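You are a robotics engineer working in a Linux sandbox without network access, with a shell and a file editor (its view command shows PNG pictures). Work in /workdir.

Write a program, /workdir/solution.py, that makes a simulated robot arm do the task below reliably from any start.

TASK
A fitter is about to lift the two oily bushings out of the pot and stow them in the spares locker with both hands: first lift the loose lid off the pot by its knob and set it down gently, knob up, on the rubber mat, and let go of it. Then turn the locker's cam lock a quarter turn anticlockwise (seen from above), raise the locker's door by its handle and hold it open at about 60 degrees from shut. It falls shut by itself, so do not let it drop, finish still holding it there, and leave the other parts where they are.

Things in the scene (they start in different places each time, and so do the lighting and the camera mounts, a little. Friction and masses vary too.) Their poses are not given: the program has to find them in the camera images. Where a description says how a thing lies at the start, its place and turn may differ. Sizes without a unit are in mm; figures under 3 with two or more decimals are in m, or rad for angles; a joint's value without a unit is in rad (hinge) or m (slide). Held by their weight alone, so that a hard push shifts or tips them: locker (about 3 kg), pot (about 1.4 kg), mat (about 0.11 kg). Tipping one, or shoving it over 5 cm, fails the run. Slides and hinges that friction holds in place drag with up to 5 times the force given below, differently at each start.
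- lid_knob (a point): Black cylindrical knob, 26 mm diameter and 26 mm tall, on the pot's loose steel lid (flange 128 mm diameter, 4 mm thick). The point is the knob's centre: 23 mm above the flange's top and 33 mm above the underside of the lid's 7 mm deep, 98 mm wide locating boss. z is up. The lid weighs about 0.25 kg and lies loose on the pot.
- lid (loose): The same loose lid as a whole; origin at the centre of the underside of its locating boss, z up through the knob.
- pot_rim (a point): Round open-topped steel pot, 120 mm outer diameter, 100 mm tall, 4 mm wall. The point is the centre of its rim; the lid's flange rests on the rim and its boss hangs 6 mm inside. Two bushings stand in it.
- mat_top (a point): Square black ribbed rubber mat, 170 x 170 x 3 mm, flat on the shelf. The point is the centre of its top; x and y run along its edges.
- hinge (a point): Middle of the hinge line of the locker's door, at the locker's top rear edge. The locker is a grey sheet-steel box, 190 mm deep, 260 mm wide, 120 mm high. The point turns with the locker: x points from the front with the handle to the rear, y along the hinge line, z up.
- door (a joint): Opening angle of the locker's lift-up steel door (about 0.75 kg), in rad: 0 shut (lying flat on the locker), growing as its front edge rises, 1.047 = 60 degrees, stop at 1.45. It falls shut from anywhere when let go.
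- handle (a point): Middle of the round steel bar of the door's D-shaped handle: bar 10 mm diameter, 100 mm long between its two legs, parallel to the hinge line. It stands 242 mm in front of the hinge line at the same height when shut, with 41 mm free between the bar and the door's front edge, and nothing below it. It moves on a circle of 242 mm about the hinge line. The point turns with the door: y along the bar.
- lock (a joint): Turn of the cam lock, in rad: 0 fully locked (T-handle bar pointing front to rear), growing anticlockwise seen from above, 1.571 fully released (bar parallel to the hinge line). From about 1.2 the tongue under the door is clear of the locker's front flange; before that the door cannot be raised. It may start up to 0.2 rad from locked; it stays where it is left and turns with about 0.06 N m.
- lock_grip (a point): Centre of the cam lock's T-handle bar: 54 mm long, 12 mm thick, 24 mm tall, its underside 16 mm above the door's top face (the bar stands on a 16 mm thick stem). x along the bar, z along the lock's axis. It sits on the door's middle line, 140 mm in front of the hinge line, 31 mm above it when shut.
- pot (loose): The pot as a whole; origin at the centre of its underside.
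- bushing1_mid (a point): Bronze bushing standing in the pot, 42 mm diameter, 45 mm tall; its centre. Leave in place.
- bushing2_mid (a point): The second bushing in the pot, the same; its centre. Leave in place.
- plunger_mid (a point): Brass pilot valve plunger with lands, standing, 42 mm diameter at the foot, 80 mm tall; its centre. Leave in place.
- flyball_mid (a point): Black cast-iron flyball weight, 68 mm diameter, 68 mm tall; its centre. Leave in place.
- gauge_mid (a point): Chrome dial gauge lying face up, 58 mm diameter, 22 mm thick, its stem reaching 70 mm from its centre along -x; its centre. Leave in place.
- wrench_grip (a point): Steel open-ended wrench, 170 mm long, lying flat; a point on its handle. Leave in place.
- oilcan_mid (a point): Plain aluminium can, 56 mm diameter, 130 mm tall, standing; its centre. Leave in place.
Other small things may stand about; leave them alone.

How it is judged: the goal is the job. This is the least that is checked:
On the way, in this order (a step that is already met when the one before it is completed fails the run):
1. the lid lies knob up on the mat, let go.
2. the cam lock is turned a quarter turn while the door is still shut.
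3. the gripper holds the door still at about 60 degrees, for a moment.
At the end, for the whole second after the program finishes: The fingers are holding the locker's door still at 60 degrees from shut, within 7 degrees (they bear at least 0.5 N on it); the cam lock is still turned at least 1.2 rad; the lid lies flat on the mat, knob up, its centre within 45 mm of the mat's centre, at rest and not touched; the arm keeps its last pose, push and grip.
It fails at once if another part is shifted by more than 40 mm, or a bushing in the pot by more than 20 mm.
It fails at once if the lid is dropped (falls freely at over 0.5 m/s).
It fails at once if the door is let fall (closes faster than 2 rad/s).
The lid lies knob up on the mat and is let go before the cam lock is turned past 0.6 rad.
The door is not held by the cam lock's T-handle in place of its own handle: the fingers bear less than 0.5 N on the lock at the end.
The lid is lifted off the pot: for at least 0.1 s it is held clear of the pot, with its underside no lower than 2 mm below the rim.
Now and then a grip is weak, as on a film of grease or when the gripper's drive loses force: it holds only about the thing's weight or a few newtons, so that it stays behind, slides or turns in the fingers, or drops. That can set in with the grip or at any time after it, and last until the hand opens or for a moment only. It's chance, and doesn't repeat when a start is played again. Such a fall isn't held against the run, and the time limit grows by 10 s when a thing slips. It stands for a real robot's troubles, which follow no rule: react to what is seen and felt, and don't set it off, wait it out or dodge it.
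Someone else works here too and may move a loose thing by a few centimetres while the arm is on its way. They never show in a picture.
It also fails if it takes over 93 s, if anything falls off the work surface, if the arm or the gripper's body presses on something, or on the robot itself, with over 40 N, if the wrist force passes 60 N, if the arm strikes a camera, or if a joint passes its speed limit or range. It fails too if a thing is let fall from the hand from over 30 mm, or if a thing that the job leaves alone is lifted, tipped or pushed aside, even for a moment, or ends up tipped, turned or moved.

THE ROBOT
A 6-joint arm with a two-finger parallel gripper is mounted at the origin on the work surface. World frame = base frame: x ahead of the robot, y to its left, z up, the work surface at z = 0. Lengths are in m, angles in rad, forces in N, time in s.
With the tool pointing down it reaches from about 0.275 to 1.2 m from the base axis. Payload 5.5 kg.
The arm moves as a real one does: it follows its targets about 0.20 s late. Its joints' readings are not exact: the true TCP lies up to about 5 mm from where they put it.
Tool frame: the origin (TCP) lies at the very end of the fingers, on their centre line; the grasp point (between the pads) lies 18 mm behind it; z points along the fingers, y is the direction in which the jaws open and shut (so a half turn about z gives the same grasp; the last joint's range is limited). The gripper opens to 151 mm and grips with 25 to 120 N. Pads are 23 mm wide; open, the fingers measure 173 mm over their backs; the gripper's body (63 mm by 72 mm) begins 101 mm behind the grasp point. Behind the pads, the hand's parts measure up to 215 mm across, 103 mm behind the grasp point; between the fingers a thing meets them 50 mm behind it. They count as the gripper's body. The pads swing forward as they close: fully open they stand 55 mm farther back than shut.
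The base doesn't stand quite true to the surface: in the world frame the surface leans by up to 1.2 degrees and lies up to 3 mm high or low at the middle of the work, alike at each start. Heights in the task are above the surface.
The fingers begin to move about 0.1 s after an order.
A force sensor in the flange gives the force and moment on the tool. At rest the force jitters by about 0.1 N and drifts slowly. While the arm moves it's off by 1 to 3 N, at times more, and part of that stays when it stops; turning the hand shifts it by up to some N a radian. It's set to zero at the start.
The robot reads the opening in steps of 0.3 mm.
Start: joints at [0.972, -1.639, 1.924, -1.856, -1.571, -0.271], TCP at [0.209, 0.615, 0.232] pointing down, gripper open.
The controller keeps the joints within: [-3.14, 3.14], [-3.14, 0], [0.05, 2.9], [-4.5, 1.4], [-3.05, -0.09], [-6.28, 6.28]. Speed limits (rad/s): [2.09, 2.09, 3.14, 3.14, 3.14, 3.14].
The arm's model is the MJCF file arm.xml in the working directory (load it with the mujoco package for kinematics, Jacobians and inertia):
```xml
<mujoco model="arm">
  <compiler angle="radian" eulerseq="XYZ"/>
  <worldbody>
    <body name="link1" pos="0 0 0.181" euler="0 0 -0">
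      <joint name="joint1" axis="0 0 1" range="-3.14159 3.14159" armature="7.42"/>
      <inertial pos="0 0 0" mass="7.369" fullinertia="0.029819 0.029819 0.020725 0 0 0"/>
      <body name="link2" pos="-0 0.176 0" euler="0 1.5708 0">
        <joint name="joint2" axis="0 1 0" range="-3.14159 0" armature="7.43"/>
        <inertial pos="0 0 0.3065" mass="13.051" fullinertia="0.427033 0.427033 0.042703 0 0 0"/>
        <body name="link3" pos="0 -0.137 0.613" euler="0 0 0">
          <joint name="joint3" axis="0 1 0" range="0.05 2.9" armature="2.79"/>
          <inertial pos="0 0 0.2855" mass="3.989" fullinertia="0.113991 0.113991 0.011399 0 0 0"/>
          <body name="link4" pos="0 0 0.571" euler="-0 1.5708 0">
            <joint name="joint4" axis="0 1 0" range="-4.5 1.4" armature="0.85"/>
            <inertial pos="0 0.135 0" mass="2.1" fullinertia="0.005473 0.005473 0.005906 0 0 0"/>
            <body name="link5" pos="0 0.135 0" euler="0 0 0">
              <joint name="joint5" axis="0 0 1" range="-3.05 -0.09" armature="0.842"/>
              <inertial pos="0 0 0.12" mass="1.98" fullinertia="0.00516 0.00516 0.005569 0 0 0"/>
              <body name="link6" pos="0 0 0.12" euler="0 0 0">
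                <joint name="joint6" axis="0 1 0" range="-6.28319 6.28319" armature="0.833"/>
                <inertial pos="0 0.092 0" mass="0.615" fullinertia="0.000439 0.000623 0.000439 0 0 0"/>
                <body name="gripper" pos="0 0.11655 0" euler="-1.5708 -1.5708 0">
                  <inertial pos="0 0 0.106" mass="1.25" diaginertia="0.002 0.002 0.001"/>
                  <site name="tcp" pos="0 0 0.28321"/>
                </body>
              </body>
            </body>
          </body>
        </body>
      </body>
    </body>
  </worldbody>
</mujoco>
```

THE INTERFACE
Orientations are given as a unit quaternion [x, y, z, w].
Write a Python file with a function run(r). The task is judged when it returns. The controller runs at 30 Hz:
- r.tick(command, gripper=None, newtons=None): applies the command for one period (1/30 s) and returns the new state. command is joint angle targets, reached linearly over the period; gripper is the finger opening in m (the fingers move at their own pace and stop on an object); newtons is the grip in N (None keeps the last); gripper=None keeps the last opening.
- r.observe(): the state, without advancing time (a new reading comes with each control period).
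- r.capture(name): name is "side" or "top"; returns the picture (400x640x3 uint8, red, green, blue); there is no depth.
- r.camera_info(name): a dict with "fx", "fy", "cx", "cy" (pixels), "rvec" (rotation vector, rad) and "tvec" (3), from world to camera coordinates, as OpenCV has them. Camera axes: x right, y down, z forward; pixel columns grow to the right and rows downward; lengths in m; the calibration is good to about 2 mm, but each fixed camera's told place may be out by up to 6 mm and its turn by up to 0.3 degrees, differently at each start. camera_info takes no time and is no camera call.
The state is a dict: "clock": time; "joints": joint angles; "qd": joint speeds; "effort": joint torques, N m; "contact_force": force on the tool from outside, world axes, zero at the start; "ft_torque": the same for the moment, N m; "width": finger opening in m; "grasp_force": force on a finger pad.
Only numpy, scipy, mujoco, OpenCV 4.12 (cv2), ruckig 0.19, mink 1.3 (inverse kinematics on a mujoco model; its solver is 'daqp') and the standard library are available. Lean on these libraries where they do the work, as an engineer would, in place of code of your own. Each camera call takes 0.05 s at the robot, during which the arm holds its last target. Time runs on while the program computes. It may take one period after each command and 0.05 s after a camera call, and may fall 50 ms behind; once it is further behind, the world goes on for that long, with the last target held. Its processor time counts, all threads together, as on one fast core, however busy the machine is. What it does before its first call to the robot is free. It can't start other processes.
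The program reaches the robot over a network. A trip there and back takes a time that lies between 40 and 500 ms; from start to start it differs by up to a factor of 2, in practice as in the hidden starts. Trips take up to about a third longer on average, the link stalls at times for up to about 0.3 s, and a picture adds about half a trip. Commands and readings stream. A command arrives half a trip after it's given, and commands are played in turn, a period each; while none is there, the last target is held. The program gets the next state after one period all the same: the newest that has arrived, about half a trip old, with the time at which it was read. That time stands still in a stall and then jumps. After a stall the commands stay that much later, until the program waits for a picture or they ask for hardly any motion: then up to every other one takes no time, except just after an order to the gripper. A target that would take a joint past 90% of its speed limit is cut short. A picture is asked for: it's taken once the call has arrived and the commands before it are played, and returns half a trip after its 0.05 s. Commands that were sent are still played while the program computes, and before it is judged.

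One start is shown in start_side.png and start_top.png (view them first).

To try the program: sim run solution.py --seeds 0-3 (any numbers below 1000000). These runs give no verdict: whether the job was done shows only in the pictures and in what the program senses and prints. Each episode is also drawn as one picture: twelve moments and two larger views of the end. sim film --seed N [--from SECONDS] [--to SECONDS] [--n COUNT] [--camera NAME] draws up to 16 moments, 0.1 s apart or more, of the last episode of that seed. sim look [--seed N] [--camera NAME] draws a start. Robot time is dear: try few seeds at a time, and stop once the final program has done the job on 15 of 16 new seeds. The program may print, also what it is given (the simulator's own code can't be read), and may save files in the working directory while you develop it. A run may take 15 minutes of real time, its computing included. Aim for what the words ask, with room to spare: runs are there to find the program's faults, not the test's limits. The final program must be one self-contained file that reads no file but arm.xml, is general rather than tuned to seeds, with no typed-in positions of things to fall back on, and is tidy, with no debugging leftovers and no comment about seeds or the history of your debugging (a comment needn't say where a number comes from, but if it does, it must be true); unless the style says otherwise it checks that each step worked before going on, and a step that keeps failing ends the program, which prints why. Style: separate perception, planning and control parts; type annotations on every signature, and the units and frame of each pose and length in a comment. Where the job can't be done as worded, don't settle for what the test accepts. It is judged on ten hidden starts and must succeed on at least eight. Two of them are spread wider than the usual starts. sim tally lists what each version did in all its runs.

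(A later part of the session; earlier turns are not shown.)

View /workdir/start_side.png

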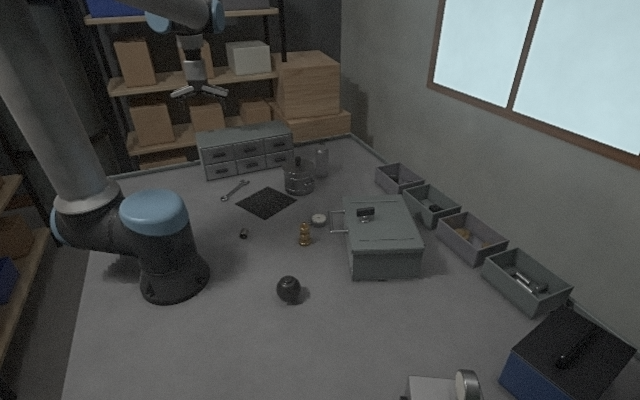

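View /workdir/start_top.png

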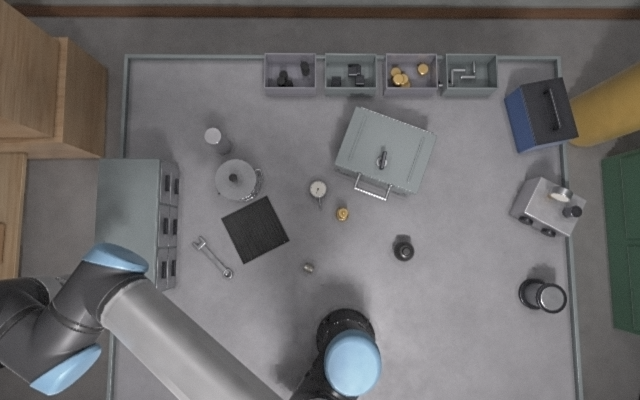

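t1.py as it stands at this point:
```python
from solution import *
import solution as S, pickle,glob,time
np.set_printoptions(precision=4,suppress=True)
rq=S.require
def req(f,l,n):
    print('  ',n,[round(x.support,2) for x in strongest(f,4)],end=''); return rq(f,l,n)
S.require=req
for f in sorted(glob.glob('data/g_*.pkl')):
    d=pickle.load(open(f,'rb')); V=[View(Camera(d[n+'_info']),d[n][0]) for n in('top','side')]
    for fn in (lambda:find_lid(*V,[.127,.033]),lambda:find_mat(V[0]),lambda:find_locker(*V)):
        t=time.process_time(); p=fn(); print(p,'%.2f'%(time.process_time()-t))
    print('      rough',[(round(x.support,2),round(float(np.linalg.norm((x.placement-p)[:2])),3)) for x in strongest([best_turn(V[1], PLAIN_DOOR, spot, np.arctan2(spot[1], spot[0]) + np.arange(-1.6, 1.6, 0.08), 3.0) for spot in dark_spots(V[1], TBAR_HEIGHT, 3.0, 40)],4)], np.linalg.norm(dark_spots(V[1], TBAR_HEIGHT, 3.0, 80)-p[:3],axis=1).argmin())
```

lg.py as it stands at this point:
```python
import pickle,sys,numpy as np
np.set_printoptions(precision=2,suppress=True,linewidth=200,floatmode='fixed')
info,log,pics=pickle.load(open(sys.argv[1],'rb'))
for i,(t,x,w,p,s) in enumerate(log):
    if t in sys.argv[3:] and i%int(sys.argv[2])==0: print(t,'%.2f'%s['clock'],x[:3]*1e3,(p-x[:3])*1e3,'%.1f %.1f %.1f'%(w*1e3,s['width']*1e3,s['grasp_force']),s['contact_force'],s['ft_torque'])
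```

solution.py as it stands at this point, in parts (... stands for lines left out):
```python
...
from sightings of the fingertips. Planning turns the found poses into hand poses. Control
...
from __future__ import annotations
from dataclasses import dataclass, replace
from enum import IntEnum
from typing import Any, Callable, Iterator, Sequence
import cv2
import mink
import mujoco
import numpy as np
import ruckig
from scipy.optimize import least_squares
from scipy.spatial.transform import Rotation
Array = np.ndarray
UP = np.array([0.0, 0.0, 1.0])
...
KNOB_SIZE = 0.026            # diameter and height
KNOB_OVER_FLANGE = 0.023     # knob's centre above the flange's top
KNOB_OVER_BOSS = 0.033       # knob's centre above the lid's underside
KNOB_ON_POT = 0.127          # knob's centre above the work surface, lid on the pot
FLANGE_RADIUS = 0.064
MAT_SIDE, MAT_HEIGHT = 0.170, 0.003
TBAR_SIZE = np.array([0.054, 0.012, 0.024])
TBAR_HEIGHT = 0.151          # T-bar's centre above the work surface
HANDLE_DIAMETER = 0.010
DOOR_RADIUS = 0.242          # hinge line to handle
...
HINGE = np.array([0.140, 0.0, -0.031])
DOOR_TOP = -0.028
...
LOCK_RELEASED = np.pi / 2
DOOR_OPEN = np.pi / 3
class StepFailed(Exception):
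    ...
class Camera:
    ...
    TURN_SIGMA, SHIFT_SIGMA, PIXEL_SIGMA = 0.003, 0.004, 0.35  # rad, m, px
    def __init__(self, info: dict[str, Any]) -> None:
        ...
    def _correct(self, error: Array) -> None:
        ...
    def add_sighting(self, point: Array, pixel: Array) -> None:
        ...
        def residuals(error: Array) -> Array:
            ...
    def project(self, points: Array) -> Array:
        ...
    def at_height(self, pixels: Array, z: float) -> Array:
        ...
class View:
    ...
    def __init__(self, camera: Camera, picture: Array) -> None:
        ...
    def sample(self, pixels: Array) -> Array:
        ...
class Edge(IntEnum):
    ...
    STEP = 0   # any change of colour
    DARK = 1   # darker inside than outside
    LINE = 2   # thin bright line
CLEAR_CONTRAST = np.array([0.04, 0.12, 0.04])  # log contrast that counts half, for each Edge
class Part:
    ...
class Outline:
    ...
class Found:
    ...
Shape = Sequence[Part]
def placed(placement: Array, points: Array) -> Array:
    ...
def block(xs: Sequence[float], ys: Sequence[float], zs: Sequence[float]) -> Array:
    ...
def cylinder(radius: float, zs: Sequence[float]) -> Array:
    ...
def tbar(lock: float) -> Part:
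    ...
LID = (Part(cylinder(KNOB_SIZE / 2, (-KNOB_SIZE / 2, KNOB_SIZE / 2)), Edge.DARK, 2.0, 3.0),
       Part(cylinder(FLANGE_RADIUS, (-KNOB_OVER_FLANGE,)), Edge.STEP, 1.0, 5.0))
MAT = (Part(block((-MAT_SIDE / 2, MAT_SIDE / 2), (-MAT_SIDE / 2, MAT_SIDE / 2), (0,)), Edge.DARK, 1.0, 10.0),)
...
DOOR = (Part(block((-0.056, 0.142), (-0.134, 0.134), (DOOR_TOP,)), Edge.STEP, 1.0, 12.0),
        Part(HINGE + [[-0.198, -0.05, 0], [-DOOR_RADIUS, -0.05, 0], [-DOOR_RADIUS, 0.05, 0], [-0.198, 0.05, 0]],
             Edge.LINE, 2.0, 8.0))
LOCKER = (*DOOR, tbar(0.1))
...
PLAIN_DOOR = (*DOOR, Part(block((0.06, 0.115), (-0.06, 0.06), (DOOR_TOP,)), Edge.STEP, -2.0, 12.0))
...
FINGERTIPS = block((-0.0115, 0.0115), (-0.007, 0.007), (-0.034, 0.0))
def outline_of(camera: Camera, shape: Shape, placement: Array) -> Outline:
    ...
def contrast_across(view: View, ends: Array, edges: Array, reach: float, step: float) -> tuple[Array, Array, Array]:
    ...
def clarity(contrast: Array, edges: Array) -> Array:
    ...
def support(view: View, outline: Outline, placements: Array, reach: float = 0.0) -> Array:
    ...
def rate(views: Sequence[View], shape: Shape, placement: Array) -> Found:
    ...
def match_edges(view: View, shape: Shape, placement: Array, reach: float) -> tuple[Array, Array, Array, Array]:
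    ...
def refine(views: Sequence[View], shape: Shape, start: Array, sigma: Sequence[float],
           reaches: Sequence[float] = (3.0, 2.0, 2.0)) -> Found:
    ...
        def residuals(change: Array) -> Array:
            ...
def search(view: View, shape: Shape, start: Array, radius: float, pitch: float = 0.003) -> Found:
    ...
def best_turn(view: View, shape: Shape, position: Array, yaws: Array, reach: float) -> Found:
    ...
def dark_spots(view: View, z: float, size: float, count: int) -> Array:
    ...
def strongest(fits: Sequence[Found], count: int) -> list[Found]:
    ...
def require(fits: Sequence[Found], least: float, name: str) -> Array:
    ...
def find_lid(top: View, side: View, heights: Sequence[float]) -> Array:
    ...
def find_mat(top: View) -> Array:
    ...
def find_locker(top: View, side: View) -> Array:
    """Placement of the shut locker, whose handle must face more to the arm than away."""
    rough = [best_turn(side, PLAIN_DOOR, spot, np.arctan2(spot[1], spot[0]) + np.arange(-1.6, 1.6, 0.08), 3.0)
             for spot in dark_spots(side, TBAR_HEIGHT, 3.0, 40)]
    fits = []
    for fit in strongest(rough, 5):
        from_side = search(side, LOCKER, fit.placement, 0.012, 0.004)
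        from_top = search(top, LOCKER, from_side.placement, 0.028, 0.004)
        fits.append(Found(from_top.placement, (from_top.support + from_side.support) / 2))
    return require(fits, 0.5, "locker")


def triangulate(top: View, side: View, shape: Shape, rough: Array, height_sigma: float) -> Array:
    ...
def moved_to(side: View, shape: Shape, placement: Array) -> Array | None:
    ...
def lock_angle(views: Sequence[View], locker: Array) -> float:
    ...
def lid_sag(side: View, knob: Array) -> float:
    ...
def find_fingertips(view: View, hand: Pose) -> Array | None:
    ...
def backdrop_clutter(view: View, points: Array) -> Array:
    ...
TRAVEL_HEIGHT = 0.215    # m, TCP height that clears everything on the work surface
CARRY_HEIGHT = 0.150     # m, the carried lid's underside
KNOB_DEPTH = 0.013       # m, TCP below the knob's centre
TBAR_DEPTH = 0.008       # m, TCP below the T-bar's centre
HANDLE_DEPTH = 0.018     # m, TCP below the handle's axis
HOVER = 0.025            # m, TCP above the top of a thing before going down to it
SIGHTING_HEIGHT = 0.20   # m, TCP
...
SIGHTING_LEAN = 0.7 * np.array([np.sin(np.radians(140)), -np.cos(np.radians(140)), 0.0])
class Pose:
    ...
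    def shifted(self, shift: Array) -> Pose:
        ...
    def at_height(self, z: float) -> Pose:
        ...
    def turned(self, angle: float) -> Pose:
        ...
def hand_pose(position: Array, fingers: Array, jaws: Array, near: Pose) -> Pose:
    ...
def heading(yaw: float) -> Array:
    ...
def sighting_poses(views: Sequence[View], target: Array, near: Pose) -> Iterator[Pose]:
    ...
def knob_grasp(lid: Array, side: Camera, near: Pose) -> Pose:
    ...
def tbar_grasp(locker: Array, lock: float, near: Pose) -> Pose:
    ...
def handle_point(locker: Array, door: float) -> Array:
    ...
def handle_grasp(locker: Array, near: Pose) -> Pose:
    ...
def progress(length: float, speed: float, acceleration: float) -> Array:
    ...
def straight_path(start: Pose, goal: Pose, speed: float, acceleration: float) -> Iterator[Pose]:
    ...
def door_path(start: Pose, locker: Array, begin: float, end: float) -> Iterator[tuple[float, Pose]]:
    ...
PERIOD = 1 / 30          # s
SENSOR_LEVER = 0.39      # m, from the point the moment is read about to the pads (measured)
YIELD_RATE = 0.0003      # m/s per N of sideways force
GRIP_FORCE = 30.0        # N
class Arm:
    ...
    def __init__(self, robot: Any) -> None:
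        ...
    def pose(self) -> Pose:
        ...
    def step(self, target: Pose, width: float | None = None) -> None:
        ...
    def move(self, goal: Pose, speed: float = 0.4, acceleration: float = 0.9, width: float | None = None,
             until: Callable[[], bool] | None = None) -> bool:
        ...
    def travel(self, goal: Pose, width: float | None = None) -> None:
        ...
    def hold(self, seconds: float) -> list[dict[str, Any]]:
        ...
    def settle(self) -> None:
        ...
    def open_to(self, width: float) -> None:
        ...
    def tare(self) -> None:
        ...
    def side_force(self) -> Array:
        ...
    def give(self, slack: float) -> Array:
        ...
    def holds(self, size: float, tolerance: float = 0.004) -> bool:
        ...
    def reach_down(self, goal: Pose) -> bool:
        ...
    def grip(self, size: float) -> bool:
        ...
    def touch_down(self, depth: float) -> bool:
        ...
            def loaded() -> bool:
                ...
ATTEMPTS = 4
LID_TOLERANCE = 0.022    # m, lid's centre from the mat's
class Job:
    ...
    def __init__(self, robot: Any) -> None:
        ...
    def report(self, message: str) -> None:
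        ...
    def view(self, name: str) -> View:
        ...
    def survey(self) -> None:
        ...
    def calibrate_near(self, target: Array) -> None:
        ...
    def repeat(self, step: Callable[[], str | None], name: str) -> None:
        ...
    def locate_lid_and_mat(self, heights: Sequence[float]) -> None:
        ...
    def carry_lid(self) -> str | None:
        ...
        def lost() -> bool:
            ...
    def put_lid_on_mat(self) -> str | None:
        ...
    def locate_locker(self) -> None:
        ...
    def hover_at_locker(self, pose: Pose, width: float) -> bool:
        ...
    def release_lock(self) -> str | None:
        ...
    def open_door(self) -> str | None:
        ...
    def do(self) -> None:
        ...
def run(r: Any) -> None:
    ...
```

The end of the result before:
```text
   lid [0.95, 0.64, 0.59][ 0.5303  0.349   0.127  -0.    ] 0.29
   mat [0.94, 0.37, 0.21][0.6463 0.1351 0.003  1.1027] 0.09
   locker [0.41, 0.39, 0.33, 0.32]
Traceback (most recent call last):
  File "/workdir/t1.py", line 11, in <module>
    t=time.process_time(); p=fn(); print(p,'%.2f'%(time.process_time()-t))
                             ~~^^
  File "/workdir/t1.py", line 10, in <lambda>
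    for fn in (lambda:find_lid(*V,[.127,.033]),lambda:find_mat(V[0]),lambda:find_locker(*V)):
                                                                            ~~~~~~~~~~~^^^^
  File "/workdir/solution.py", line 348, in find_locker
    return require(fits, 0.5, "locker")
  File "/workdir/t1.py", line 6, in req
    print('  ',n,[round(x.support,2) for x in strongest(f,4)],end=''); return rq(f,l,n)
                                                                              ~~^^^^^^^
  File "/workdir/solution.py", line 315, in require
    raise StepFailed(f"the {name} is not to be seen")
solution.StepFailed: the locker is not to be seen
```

```bash
cd /workdir; cat > t2.py <<'E'
from solution import *
import pickle,glob
np.set_printoptions(precision=4,suppress=True)
T=[[.4895,-.3373],[.4916,-.155],[.5809,-.0816],[.4997,-.2074],[.5302,-.1877],[.4835,-.1878],[.553,-.135],[.4864,-.262]]
for f,t in zip(sorted(glob.glob('data/g_*.pkl')),T):
    d=pickle.load(open(f,'rb')); V=[View(Camera(d[n+'_info']),d[n][0]) for n in('top','side')]
    for v,s in ((V[1],3.),(V[0],3.)):
        c=dark_spots(v,.151,s,200); e=np.linalg.norm(c[:,:2]-t,axis=1); k=e.argmin()
        r=[best_turn(v, PLAIN_DOOR, spot, np.arctan2(spot[1], spot[0]) + np.arange(-1.6, 1.6, 0.08), 3.0) for spot in c]
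        sc=np.array([x.support for x in r])
        print(len(c),k,c[k,:2]-t,'%.2f'%sc[k],np.sort(sc)[::-1][:4].round(2),r[k].placement[3].round(2),end='  |  ')
    print()
E
python t2.py
```

```text
127 0 [-0.0169  0.0062] 0.48 [0.67 0.63 0.62 0.61] -0.05  |  194 54 [-0.0151 -0.0017] 0.53 [0.53 0.52 0.48 0.47] -0.06  |  
122 3 [-0.0187 -0.0107] 0.73 [0.73 0.58 0.57 0.54] 0.22  |  200 29 [0.0099 0.0058] 0.64 [0.64 0.45 0.45 0.45] 0.19  |  
120 7 [-0.0112 -0.0317] 0.55 [0.62 0.59 0.55 0.55] 0.6  |  183 50 [-0.0071 -0.01  ] 0.56 [0.56 0.47 0.46 0.44] 0.72  |  
135 0 [-0.0126  0.0021] 0.81 [0.81 0.64 0.61 0.61] -0.16  |  177 62 [ 0.0043 -0.0037] 0.87 [0.87 0.45 0.44 0.43] -0.16  |  
123 1 [-0.0109  0.0017] 0.71 [0.76 0.71 0.55 0.53] -0.34  |  179 13 [-0.0079  0.0044] 0.84 [0.84 0.54 0.49 0.44] -0.34  |  
127 0 [-0.0105 -0.0028] 0.65 [0.65 0.6  0.6  0.58] 0.1  |  193 39 [ 0.0113 -0.0029] 0.70 [0.7  0.51 0.49 0.46] 0.11  |  
112 1 [0.0027 0.0083] 0.79 [0.79 0.69 0.56 0.5 ] 0.18  |  177 22 [0.0113 0.0056] 0.61 [0.61 0.44 0.43 0.43] 0.25  |  
141 10 [0.0106 0.0085] 0.73 [0.73 0.71 0.62 0.55] -0.07  |  183 22 [0.0087 0.0005] 0.77 [0.77 0.62 0.55 0.46] -0.01  |
```

```bash
cd /workdir; sed -i 's/((V\[1\],3.),(V\[0\],3.))/((V[1],4.),(V[0],4.))/' t2.py; python t2.py;  sed -i 's/((V\[1\],4.),(V\[0\],4.))/((V[1],5.),(V[0],5.))/' t2.py; echo; python t2.py
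```

```text
82 1 [-0.0125  0.0047] 0.56 [0.72 0.64 0.58 0.56] -0.21  |  134 25 [-0.0027 -0.0022] 0.88 [0.88 0.47 0.45 0.44] -0.13  |  
85 3 [-0.0117 -0.0084] 0.81 [0.81 0.62 0.6  0.53] 0.23  |  138 23 [0.0039 0.0031] 0.80 [0.8  0.45 0.45 0.42] 0.26  |  
78 10 [-0.006  -0.0284] 0.71 [0.71 0.55 0.54 0.51] 0.69  |  126 29 [-0.0007 -0.0041] 0.71 [0.71 0.49 0.45 0.43] 0.73  |  
82 0 [-0.0077  0.0005] 0.85 [0.85 0.7  0.64 0.61] -0.16  |  128 40 [-0.0079 -0.0066] 0.84 [0.84 0.49 0.44 0.44] -0.17  |  
74 0 [ 0.0047 -0.0029] 0.82 [0.82 0.56 0.39 0.38] -0.26  |  122 12 [0.0014 0.0011] 0.87 [0.87 0.55 0.44 0.43] -0.34  |  
78 0 [-0.0036 -0.0011] 0.80 [0.8  0.69 0.54 0.52] 0.11  |  133 21 [ 0.0052 -0.0056] 0.83 [0.83 0.49 0.45 0.44] 0.1  |  
77 0 [0.0055 0.0075] 0.80 [0.8  0.69 0.57 0.5 ] 0.18  |  124 19 [0.0052 0.0026] 0.71 [0.71 0.45 0.44 0.43] 0.17  |  
84 2 [-0.0111  0.0004] 0.64 [0.71 0.64 0.59 0.54] -0.02  |  127 22 [-0.0033  0.0007] 0.78 [0.78 0.43 0.42 0.4 ] -0.02  |  

59 1 [-0.0065  0.0059] 0.80 [0.8  0.72 0.71 0.56] -0.12  |  93 23 [-0.0027 -0.0022] 0.88 [0.88 0.45 0.44 0.44] -0.13  |  
66 4 [-0.0117 -0.0084] 0.81 [0.81 0.55 0.52 0.51] 0.23  |  96 21 [0.0008 0.0002] 0.81 [0.81 0.46 0.43 0.42] 0.18  |  
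55 14 [-0.0035 -0.0239] 0.85 [0.85 0.55 0.54 0.51] 0.7  |  93 25 [ 0.0025 -0.0012] 0.71 [0.71 0.47 0.43 0.41] 0.74  |  
58 1 [-0.0053 -0.0003] 0.88 [0.88 0.64 0.63 0.56] -0.24  |  88 31 [-0.0048 -0.0066] 0.86 [0.86 0.45 0.41 0.41] -0.17  |  
63 0 [ 0.0001 -0.006 ] 0.82 [0.82 0.41 0.38 0.37] -0.35  |  87 15 [0.0014 0.0011] 0.87 [0.87 0.44 0.43 0.4 ] -0.34  |  
57 0 [-0.0036 -0.0011] 0.80 [0.8  0.59 0.54 0.52] 0.11  |  100 17 [ 0.0021 -0.0054] 0.84 [0.84 0.45 0.43 0.42] 0.1  |  
53 0 [0.0055 0.0075] 0.80 [0.8  0.53 0.5  0.47] 0.18  |  87 18 [0.0052 0.0026] 0.71 [0.71 0.45 0.44 0.43] 0.17  |  
65 2 [-0.0111  0.0004] 0.64 [0.69 0.64 0.54 0.51] -0.02  |  98 28 [-0.0033  0.0007] 0.78 [0.78 0.4  0.4  0.4 ] -0.02  |
```

```bash
cd /workdir; python - <<'E'
s=open('solution.py').read()
a=s.index("    rough = [best_turn(side, PLAIN_DOOR"); b=s.index('    return require(fits, 0.5, "locker")')
s=s[:a]+'''    fits = []
    for first, second, count in ((top, side, 60), (side, top, 20)):
        rough = [best_turn(first, PLAIN_DOOR, spot, np.arctan2(spot[1], spot[0]) + np.arange(-1.6, 1.6, 0.08), 3.0)
                 for spot in dark_spots(first, TBAR_HEIGHT, 5.0, count)]
        for fit in strongest(rough, 2):
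            one = search(first, LOCKER, fit.placement, 0.012, 0.004)
            other = search(second, LOCKER, one.placement, 0.032, 0.004)
            fits.append(Found((one if first is top else other).placement, (one.support + other.support) / 2))
'''+s[b:]
open('solution.py','w').write(s)
E
sed -i '$d' t1.py; OMP_NUM_THREADS=1 python t1.py; cat solution.py devtail.py > dev.py; sim run dev.py --seeds 0-1
```

```text
   lid [0.95, 0.64, 0.59][ 0.5303  0.349   0.127  -0.    ] 0.28
   mat [0.94, 0.37, 0.21][0.6463 0.1351 0.003  1.1027] 0.08
   locker [0.76, 0.76, 0.35, 0.28][ 0.4895 -0.3365  0.151  -0.1213] 0.63
   lid [0.85, 0.61, 0.55][ 0.4244  0.3598  0.127  -0.    ] 0.28
   mat [0.94, 0.33, 0.15][0.6809 0.184  0.003  0.0345] 0.08
   locker [0.78, 0.78, 0.34, 0.31][ 0.491  -0.1548  0.151   0.2236] 0.62
   lid [0.85, 0.6, 0.53][ 0.3577  0.3015  0.127  -0.    ] 0.27
   mat [0.93, 0.44, 0.25][0.5902 0.2571 0.003  1.2463] 0.08
   locker [0.72, 0.71, 0.39, 0.33][ 0.582  -0.0795  0.151   0.6795] 0.62
   lid [0.85, 0.65, 0.62][ 0.3568  0.2736  0.127  -0.    ] 0.28
   mat [0.95, 0.74, 0.26][0.5285 0.2822 0.003  0.3476] 0.08
   locker [0.78, 0.78, 0.34, 0.29][ 0.4996 -0.2071  0.151  -0.1925] 0.62
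   lid [0.87, 0.63, 0.57][0.5424 0.2686 0.127  0.    ] 0.27
   mat [0.9, 0.49, 0.27][0.5567 0.1209 0.003  0.0878] 0.08
   locker [0.8, 0.8, 0.29, 0.2][ 0.5299 -0.1878  0.151  -0.3229] 0.65
   lid [0.8, 0.56, 0.53][ 0.6869  0.1924  0.127  -0.    ] 0.28
   mat [0.92, 0.26, 0.24][0.3979 0.3949 0.003  0.1191] 0.08
   locker [0.79, 0.79, 0.44, 0.31][ 0.4834 -0.1873  0.151   0.0632] 0.61
   lid [0.84, 0.59, 0.55][0.579 0.321 0.127 0.   ] 0.27
   mat [0.93, 0.46, 0.25][0.3842 0.2145 0.003  0.1131] 0.08
   locker [0.74, 0.74, 0.37, 0.24][ 0.5531 -0.1351  0.151   0.2111] 0.63
   lid [0.9, 0.65, 0.62][0.4125 0.2083 0.127  0.    ] 0.27
   mat [0.94, 0.18, 0.16][0.6333 0.2771 0.003  0.0489] 0.08
   locker [0.78, 0.78, 0.27, 0.21][ 0.4863 -0.2619  0.151  -0.0224] 0.66
seed 0: ran (26.72 s, 1.08 s of it while the program computed)
  peaks (forces smoothed over 0.04 s; joint_speed as a share of its limit): {'wrist_N': 20.85, 'joint_speed': 0.76}
  printed:
             find_fingertips [291.9917 179.7729] [-0.5  -1.75] (0.03s)
             find_fingertips [320.6395 164.6874] [0.25 1.25] (0.04s)
             triangulate [ 0.4192  0.3577  0.1291 -0.0005]  (0.04s)
             triangulate [0.6733 0.1821 0.0096 0.0378]  (0.03s)
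             moved_to None  (0.07s)
             grip 11.1s True shift mm [-0.0274 -0.027   0.    ] w 24.3 F 29.5
             lid_sag -0.002  (0.00s)
             moved_to None  (0.04s)
             touch 20.0s True after mm 6.7
             triangulate [ 0.6675  0.1833  0.0494 -0.0023]  (0.04s)
    Stopped: the mat is not to be seen
    data/r_4454874499.pkl
seed 1: ran (25.21 s, 1.07 s of it while the program computed)
  peaks (forces smoothed over 0.04 s; joint_speed as a share of its limit): {'wrist_N': 19.39, 'joint_speed': 0.82}
  printed:
             find_fingertips [329.6205 218.0133] [-3.   1.5] (0.03s)
             find_fingertips [300.93 185.67] [0.75 2.  ] (0.05s)
             triangulate [0.3617 0.2927 0.1279 0.0028]  (0.04s)
             triangulate [0.5939 0.2476 0.0061 1.2475]  (0.03s)
             moved_to None  (0.06s)
             grip 10.8s True shift mm [-0.0315 -0.051   0.    ] w 24.3 F 29.4
             lid_sag 0.0  (0.00s)
             moved_to None  (0.03s)
             touch 19.0s True after mm 5.1
             triangulate [0.5898 0.25   0.042  0.0013]  (0.04s)
    Stopped: the mat is not to be seen
    data/r_4453125400.pkl
seed 0 drawn, picture: /workdir/pics/film_15_0.png
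seed 1 drawn, picture: /workdir/pics/film_15_1.png
2 run
```

```bash
cd /workdir; cat > lg.py <<'E'
import pickle,sys,numpy as np,mujoco
m=mujoco.MjModel.from_xml_path('arm.xml'); d=mujoco.MjData(m)
def fk(q): d.qpos[:]=q; mujoco.mj_kinematics(m,d); return d.site_xpos[0]*1e3
np.set_printoptions(precision=1,suppress=True,linewidth=200,floatmode='fixed')
R=pickle.load(open(sys.argv[1],'rb'))
if len(sys.argv)==2:
    last=None; g=[]
    for e in R['log']:
        if e[0]!=last: g.append([]); last=e[0]
        g[-1].append(e)
    for x in g:
        print('%5.1f %-32s'%(x[0][3]['clock'],x[0][0]),fk(x[-1][1]),'qd',np.abs([e[3]['qd'] for e in x]).max(0),'F %.1f'%max(np.linalg.norm(e[3]['contact_force']) for e in x),'w %.1f'%(x[-1][3]['width']*1e3))
else:
  for i,(t,q,w,s) in enumerate(R['log']):
    if float(sys.argv[2])<=s['clock']<=float(sys.argv[3]) and i%int(sys.argv[4])==0: x=fk(q); print('%.2f %-22s'%(s['clock'],t[:22]),x,fk(s['joints'])-x,'w %.1f %.1f G %.1f'%(w*1e3,s['width']*1e3,s['grasp_force']),s['contact_force'],np.array([-s['ft_torque'][1],s['ft_torque'][0]])/.39,'%.2f'%s['ft_torque'][2])
E
python lg.py data/r_4454874499.pkl; python lg.py data/r_4454874499.pkl 18.6 20.6 2
cat > ov.py <<'E'
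from solution import *
import pickle,sys
m=mujoco.MjModel.from_xml_path('arm.xml'); d=mujoco.MjData(m); T=[]
for f in sys.argv[1:]:
    R=pickle.load(open(f,'rb')); cams=dict(zip(('top','side'),map(Camera,R['info'])))
    for name,k,o in R['calls']:
        if name!='find_fingertips': continue
        n,im,s=R['pics'][k-1]; d.qpos[:]=s['joints']; mujoco.mj_kinematics(m,d); h=Pose(d.site_xpos[0].copy(),Rotation.from_matrix(d.site_xmat[0].reshape(3,3)))
        c=cams[n]; u=c.project(h.position); o=find_fingertips(View(c,im),h); z=9; A=np.array([[z,0,150-z*u[0]],[0,z,150-z*u[1]]]); t=cv2.warpAffine(im,A,(300,300),flags=cv2.INTER_CUBIC)
        if o is not None:
            px=(c.project(h.position+h.turn.apply(FINGERTIPS))+o-u)@A[:,:2].T+A[:,2]; cv2.polylines(t,[cv2.convexHull(px.astype(np.float32)).round().astype(np.int32)],True,(255,0,0))
        T.append(t)
while len(T)%6: T.append(T[0]*0)
cv2.imwrite('pics/z1.png',np.vstack([np.hstack(T[i:i+6]) for i in range(0,len(T),6)])[...,::-1])
E
python ov.py data/r_*
```

View /workdir/pics/z1.png

```text
  1.1 move/travel                      [504.4 159.8 200.0] qd [1.2 0.7 0.5 0.7 0.6 2.4] F 12.0 w -0.0
  3.2 settle/travel                    [504.4 159.8 200.0] qd [0.1 0.3 0.3 0.2 0.1 0.6] F 11.1 w -0.0
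  4.6 move/travel                      [419.2 357.7 167.1] qd [0.9 0.6 0.5 0.8 0.6 2.4] F 11.1 w 63.9
  6.7 settle/travel                    [419.2 357.7 167.1] qd [0.0 0.1 0.1 0.2 0.0 0.0] F 1.4 w 63.9
  7.5 move/reach_down                  [419.2 357.7 116.1] qd [0.0 0.0 0.1 0.1 0.0 0.0] F 1.9 w 63.9
  9.1 settle/reach_down                [419.2 357.7 116.1] qd [0.0 0.0 0.0 0.1 0.0 0.0] F 1.7 w 63.9
  9.6 hold/tare                        [419.2 357.7 116.1] qd [0.0 0.0 0.0 0.0 0.0 0.0] F 0.5 w 63.9
  9.7 grip/grip                        [419.2 357.7 116.1] qd [0.0 0.0 0.0 0.0 0.0 0.0] F 6.4 w 24.3
 11.1 move/carry_lid                   [673.3 182.1 170.0] qd [0.3 0.2 0.2 0.2 0.0 0.3] F 5.7 w 24.3
 14.1 settle/carry_lid                 [673.3 182.1 170.0] qd [0.1 0.1 0.1 0.0 0.0 0.1] F 2.5 w 24.3
 14.9 move/carry_lid                   [673.3 182.1  37.6] qd [0.0 0.1 0.1 0.2 0.0 0.0] F 3.5 w 24.3
 16.7 settle/carry_lid                 [673.3 182.1  37.6] qd [0.0 0.1 0.1 0.1 0.0 0.0] F 2.7 w 24.3
 17.2 hold/touch_down                  [673.3 182.1  37.6] qd [0.0 0.0 0.0 0.0 0.0 0.0] F 2.1 w 24.3
 17.4 move/touch_down                  [673.3 182.1  30.1] qd [0.0 0.0 0.0 0.0 0.0 0.0] F 2.7 w 24.3
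 19.4 touch_down/td                    [673.3 182.1  30.9] qd [0.0 0.0 0.0 0.0 0.0 0.0] F 5.7 w 24.3
 19.4 hold/touch_down                  [673.3 182.1  30.9] qd [0.0 0.0 0.0 0.0 0.0 0.0] F 22.3 w 24.3
 20.1 open_to/put_lid_on_mat           [673.3 182.1  30.9] qd [0.0 0.0 0.0 0.0 0.0 0.0] F 13.5 w 49.7
 20.5 move/travel                      [209.3 615.4 232.0] qd [0.7 0.3 0.3 0.6 0.0 0.7] F 4.3 w 50.0
 23.8 settle/travel                    [209.3 615.4 232.0] qd [0.6 0.2 0.2 0.0 0.0 0.6] F 2.9 w 50.0
18.64 move/touch_down        [673.3 182.1  33.0] [-0.2 -0.0  1.3] w 0.0 24.3 G 30.1 [-0.9  0.1 -1.7] [0.0 0.0] -0.01
18.72 move/touch_down        [673.3 182.1  32.8] [-0.2 -0.0  1.2] w 0.0 24.3 G 30.1 [-0.6  0.2 -1.8] [-0.1 -0.1] -0.01
18.78 move/touch_down        [673.3 182.1  32.5] [-0.2 -0.0  1.3] w 0.0 24.3 G 30.1 [-0.6  0.4 -1.8] [0.0 0.0] 0.01
18.85 move/touch_down        [673.3 182.1  32.2] [-0.2 -0.0  1.3] w 0.0 24.3 G 30.1 [-0.6  0.2 -1.9] [ 0.0 -0.0] 0.00
18.93 move/touch_down        [673.3 182.1  32.0] [-0.2 -0.0  1.3] w 0.0 24.3 G 30.1 [-0.5  0.0 -2.0] [-0.0 -0.0] -0.00
18.98 move/touch_down        [673.3 182.1  31.7] [-0.2  0.0  1.2] w 0.0 24.3 G 30.1 [-0.3 -0.1 -2.2] [ 0.0 -0.0] 0.01
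19.03 move/touch_down        [673.3 182.1  31.4] [-0.2 -0.0  1.4] w 0.0 24.3 G 30.1 [-0.6 -0.1 -2.2] [-0.0 -0.0] -0.01
19.12 move/touch_down        [673.3 182.1  31.2] [-0.2  0.0  1.3] w 0.0 24.3 G 30.1 [-0.4  0.1 -1.7] [ 0.0 -0.0] 0.01
19.18 move/touch_down        [673.3 182.1  30.9] [-0.2 -0.0  1.3] w 0.0 24.3 G 30.1 [-0.8 -0.1 -1.6] [ 0.0 -0.0] 0.02
19.25 move/touch_down        [673.3 182.1  30.6] [-0.2 -0.0  1.3] w 0.0 24.3 G 30.1 [-0.7  0.3 -1.9] [ 0.0 -0.0] 0.02
19.31 move/touch_down        [673.3 182.1  30.4] [-0.2 -0.0  1.3] w 0.0 24.3 G 30.1 [-0.6  0.1 -2.1] [ 0.0 -0.1] -0.01
19.38 move/touch_down        [673.3 182.1  30.1] [-0.2  0.0  1.3] w 0.0 24.3 G 30.5 [-2.6  0.6  0.7] [-1.5  0.3] 0.00
19.44 hold/touch_down        [673.3 182.1  30.9] [-0.2  0.1  0.4] w 0.0 24.3 G 31.3 [-5.3  0.8  5.2] [-4.2  0.3] -0.01
19.51 hold/touch_down        [673.3 182.1  30.9] [-0.2  0.0  0.2] w 0.0 24.3 G 32.1 [-8.1  0.2  9.7] [-6.9  0.0] -0.02
19.58 hold/touch_down        [673.3 182.1  30.9] [-0.2  0.1  0.1] w 0.0 24.3 G 33.0 [-11.5   0.2  15.2] [-10.2  -0.4] -0.02
19.65 hold/touch_down        [673.3 182.1  30.9] [-0.2  0.0  0.0] w 0.0 24.3 G 33.5 [-13.2  -0.1  17.8] [-11.8  -0.6] -0.01
19.72 hold/touch_down        [673.3 182.1  30.9] [-0.2  0.1  0.1] w 0.0 24.3 G 32.8 [-11.1   0.1  14.3] [-9.6 -0.4] -0.02
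19.78 hold/touch_down        [673.3 182.1  30.9] [-0.2  0.1  0.1] w 0.0 24.3 G 32.5 [-9.2  0.4 12.1] [-8.4 -0.3] -0.01
19.85 hold/touch_down        [673.3 182.1  30.9] [-0.2  0.1  0.2] w 0.0 24.3 G 32.3 [-9.1  0.3 10.8] [-7.8 -0.2] -0.02
19.92 hold/touch_down        [673.3 182.1  30.9] [-0.2  0.1  0.2] w 0.0 24.3 G 32.3 [-8.6  0.2 10.4] [-7.5 -0.2] -0.01
19.98 hold/touch_down        [673.3 182.1  30.9] [-0.2  0.1  0.2] w 0.0 24.3 G 32.2 [-8.8  0.2 10.2] [-7.4 -0.1] -0.02
20.05 open_to/put_lid_on_mat [673.3 182.1  30.9] [-0.3  0.1  0.2] w 50.0 24.3 G 32.2 [-8.7  0.3  9.9] [-7.3 -0.1] -0.02
20.12 open_to/put_lid_on_mat [673.3 182.1  30.9] [-0.2  0.0  0.2] w 50.0 24.3 G 32.2 [-8.8  0.4 10.3] [-7.3 -0.1] -0.02
20.19 open_to/put_lid_on_mat [673.3 182.1  30.9] [-0.3  0.1  0.2] w 50.0 24.3 G 32.2 [-8.2  0.3 10.2] [-7.3 -0.1] -0.02
20.24 open_to/put_lid_on_mat [673.3 182.1  30.9] [-0.2  0.1  0.2] w 50.0 24.3 G 32.2 [-8.4  0.4 10.3] [-7.3 -0.1] -0.01
20.32 open_to/put_lid_on_mat [673.3 182.1  30.9] [-0.2  0.0  0.2] w 50.0 26.8 G 0.0 [-0.3  0.4  0.3] [-0.0  0.1] 0.01
20.39 open_to/put_lid_on_mat [673.3 182.1  30.9] [-0.0  0.0  0.1] w 50.0 38.5 G 0.0 [-0.4  0.1  0.6] [-0.1  0.0] 0.00
20.43 open_to/put_lid_on_mat [673.3 182.1  30.9] [ 0.0 -0.0  0.0] w 50.0 45.3 G 0.0 [-0.3  0.0  0.4] [-0.1 -0.0] -0.00
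20.52 move/travel            [673.3 182.1  30.9] [-0.0  0.0 -0.1] w 50.0 50.0 G 0.0 [-0.6  0.1  0.4] [-0.1  0.0] 0.01
20.57 move/travel            [673.3 182.1  31.8] [-0.0 -0.0 -0.9] w 50.0 50.0 G 0.0 [-0.2  0.1  0.3] [-0.1  0.0] 0.01
```

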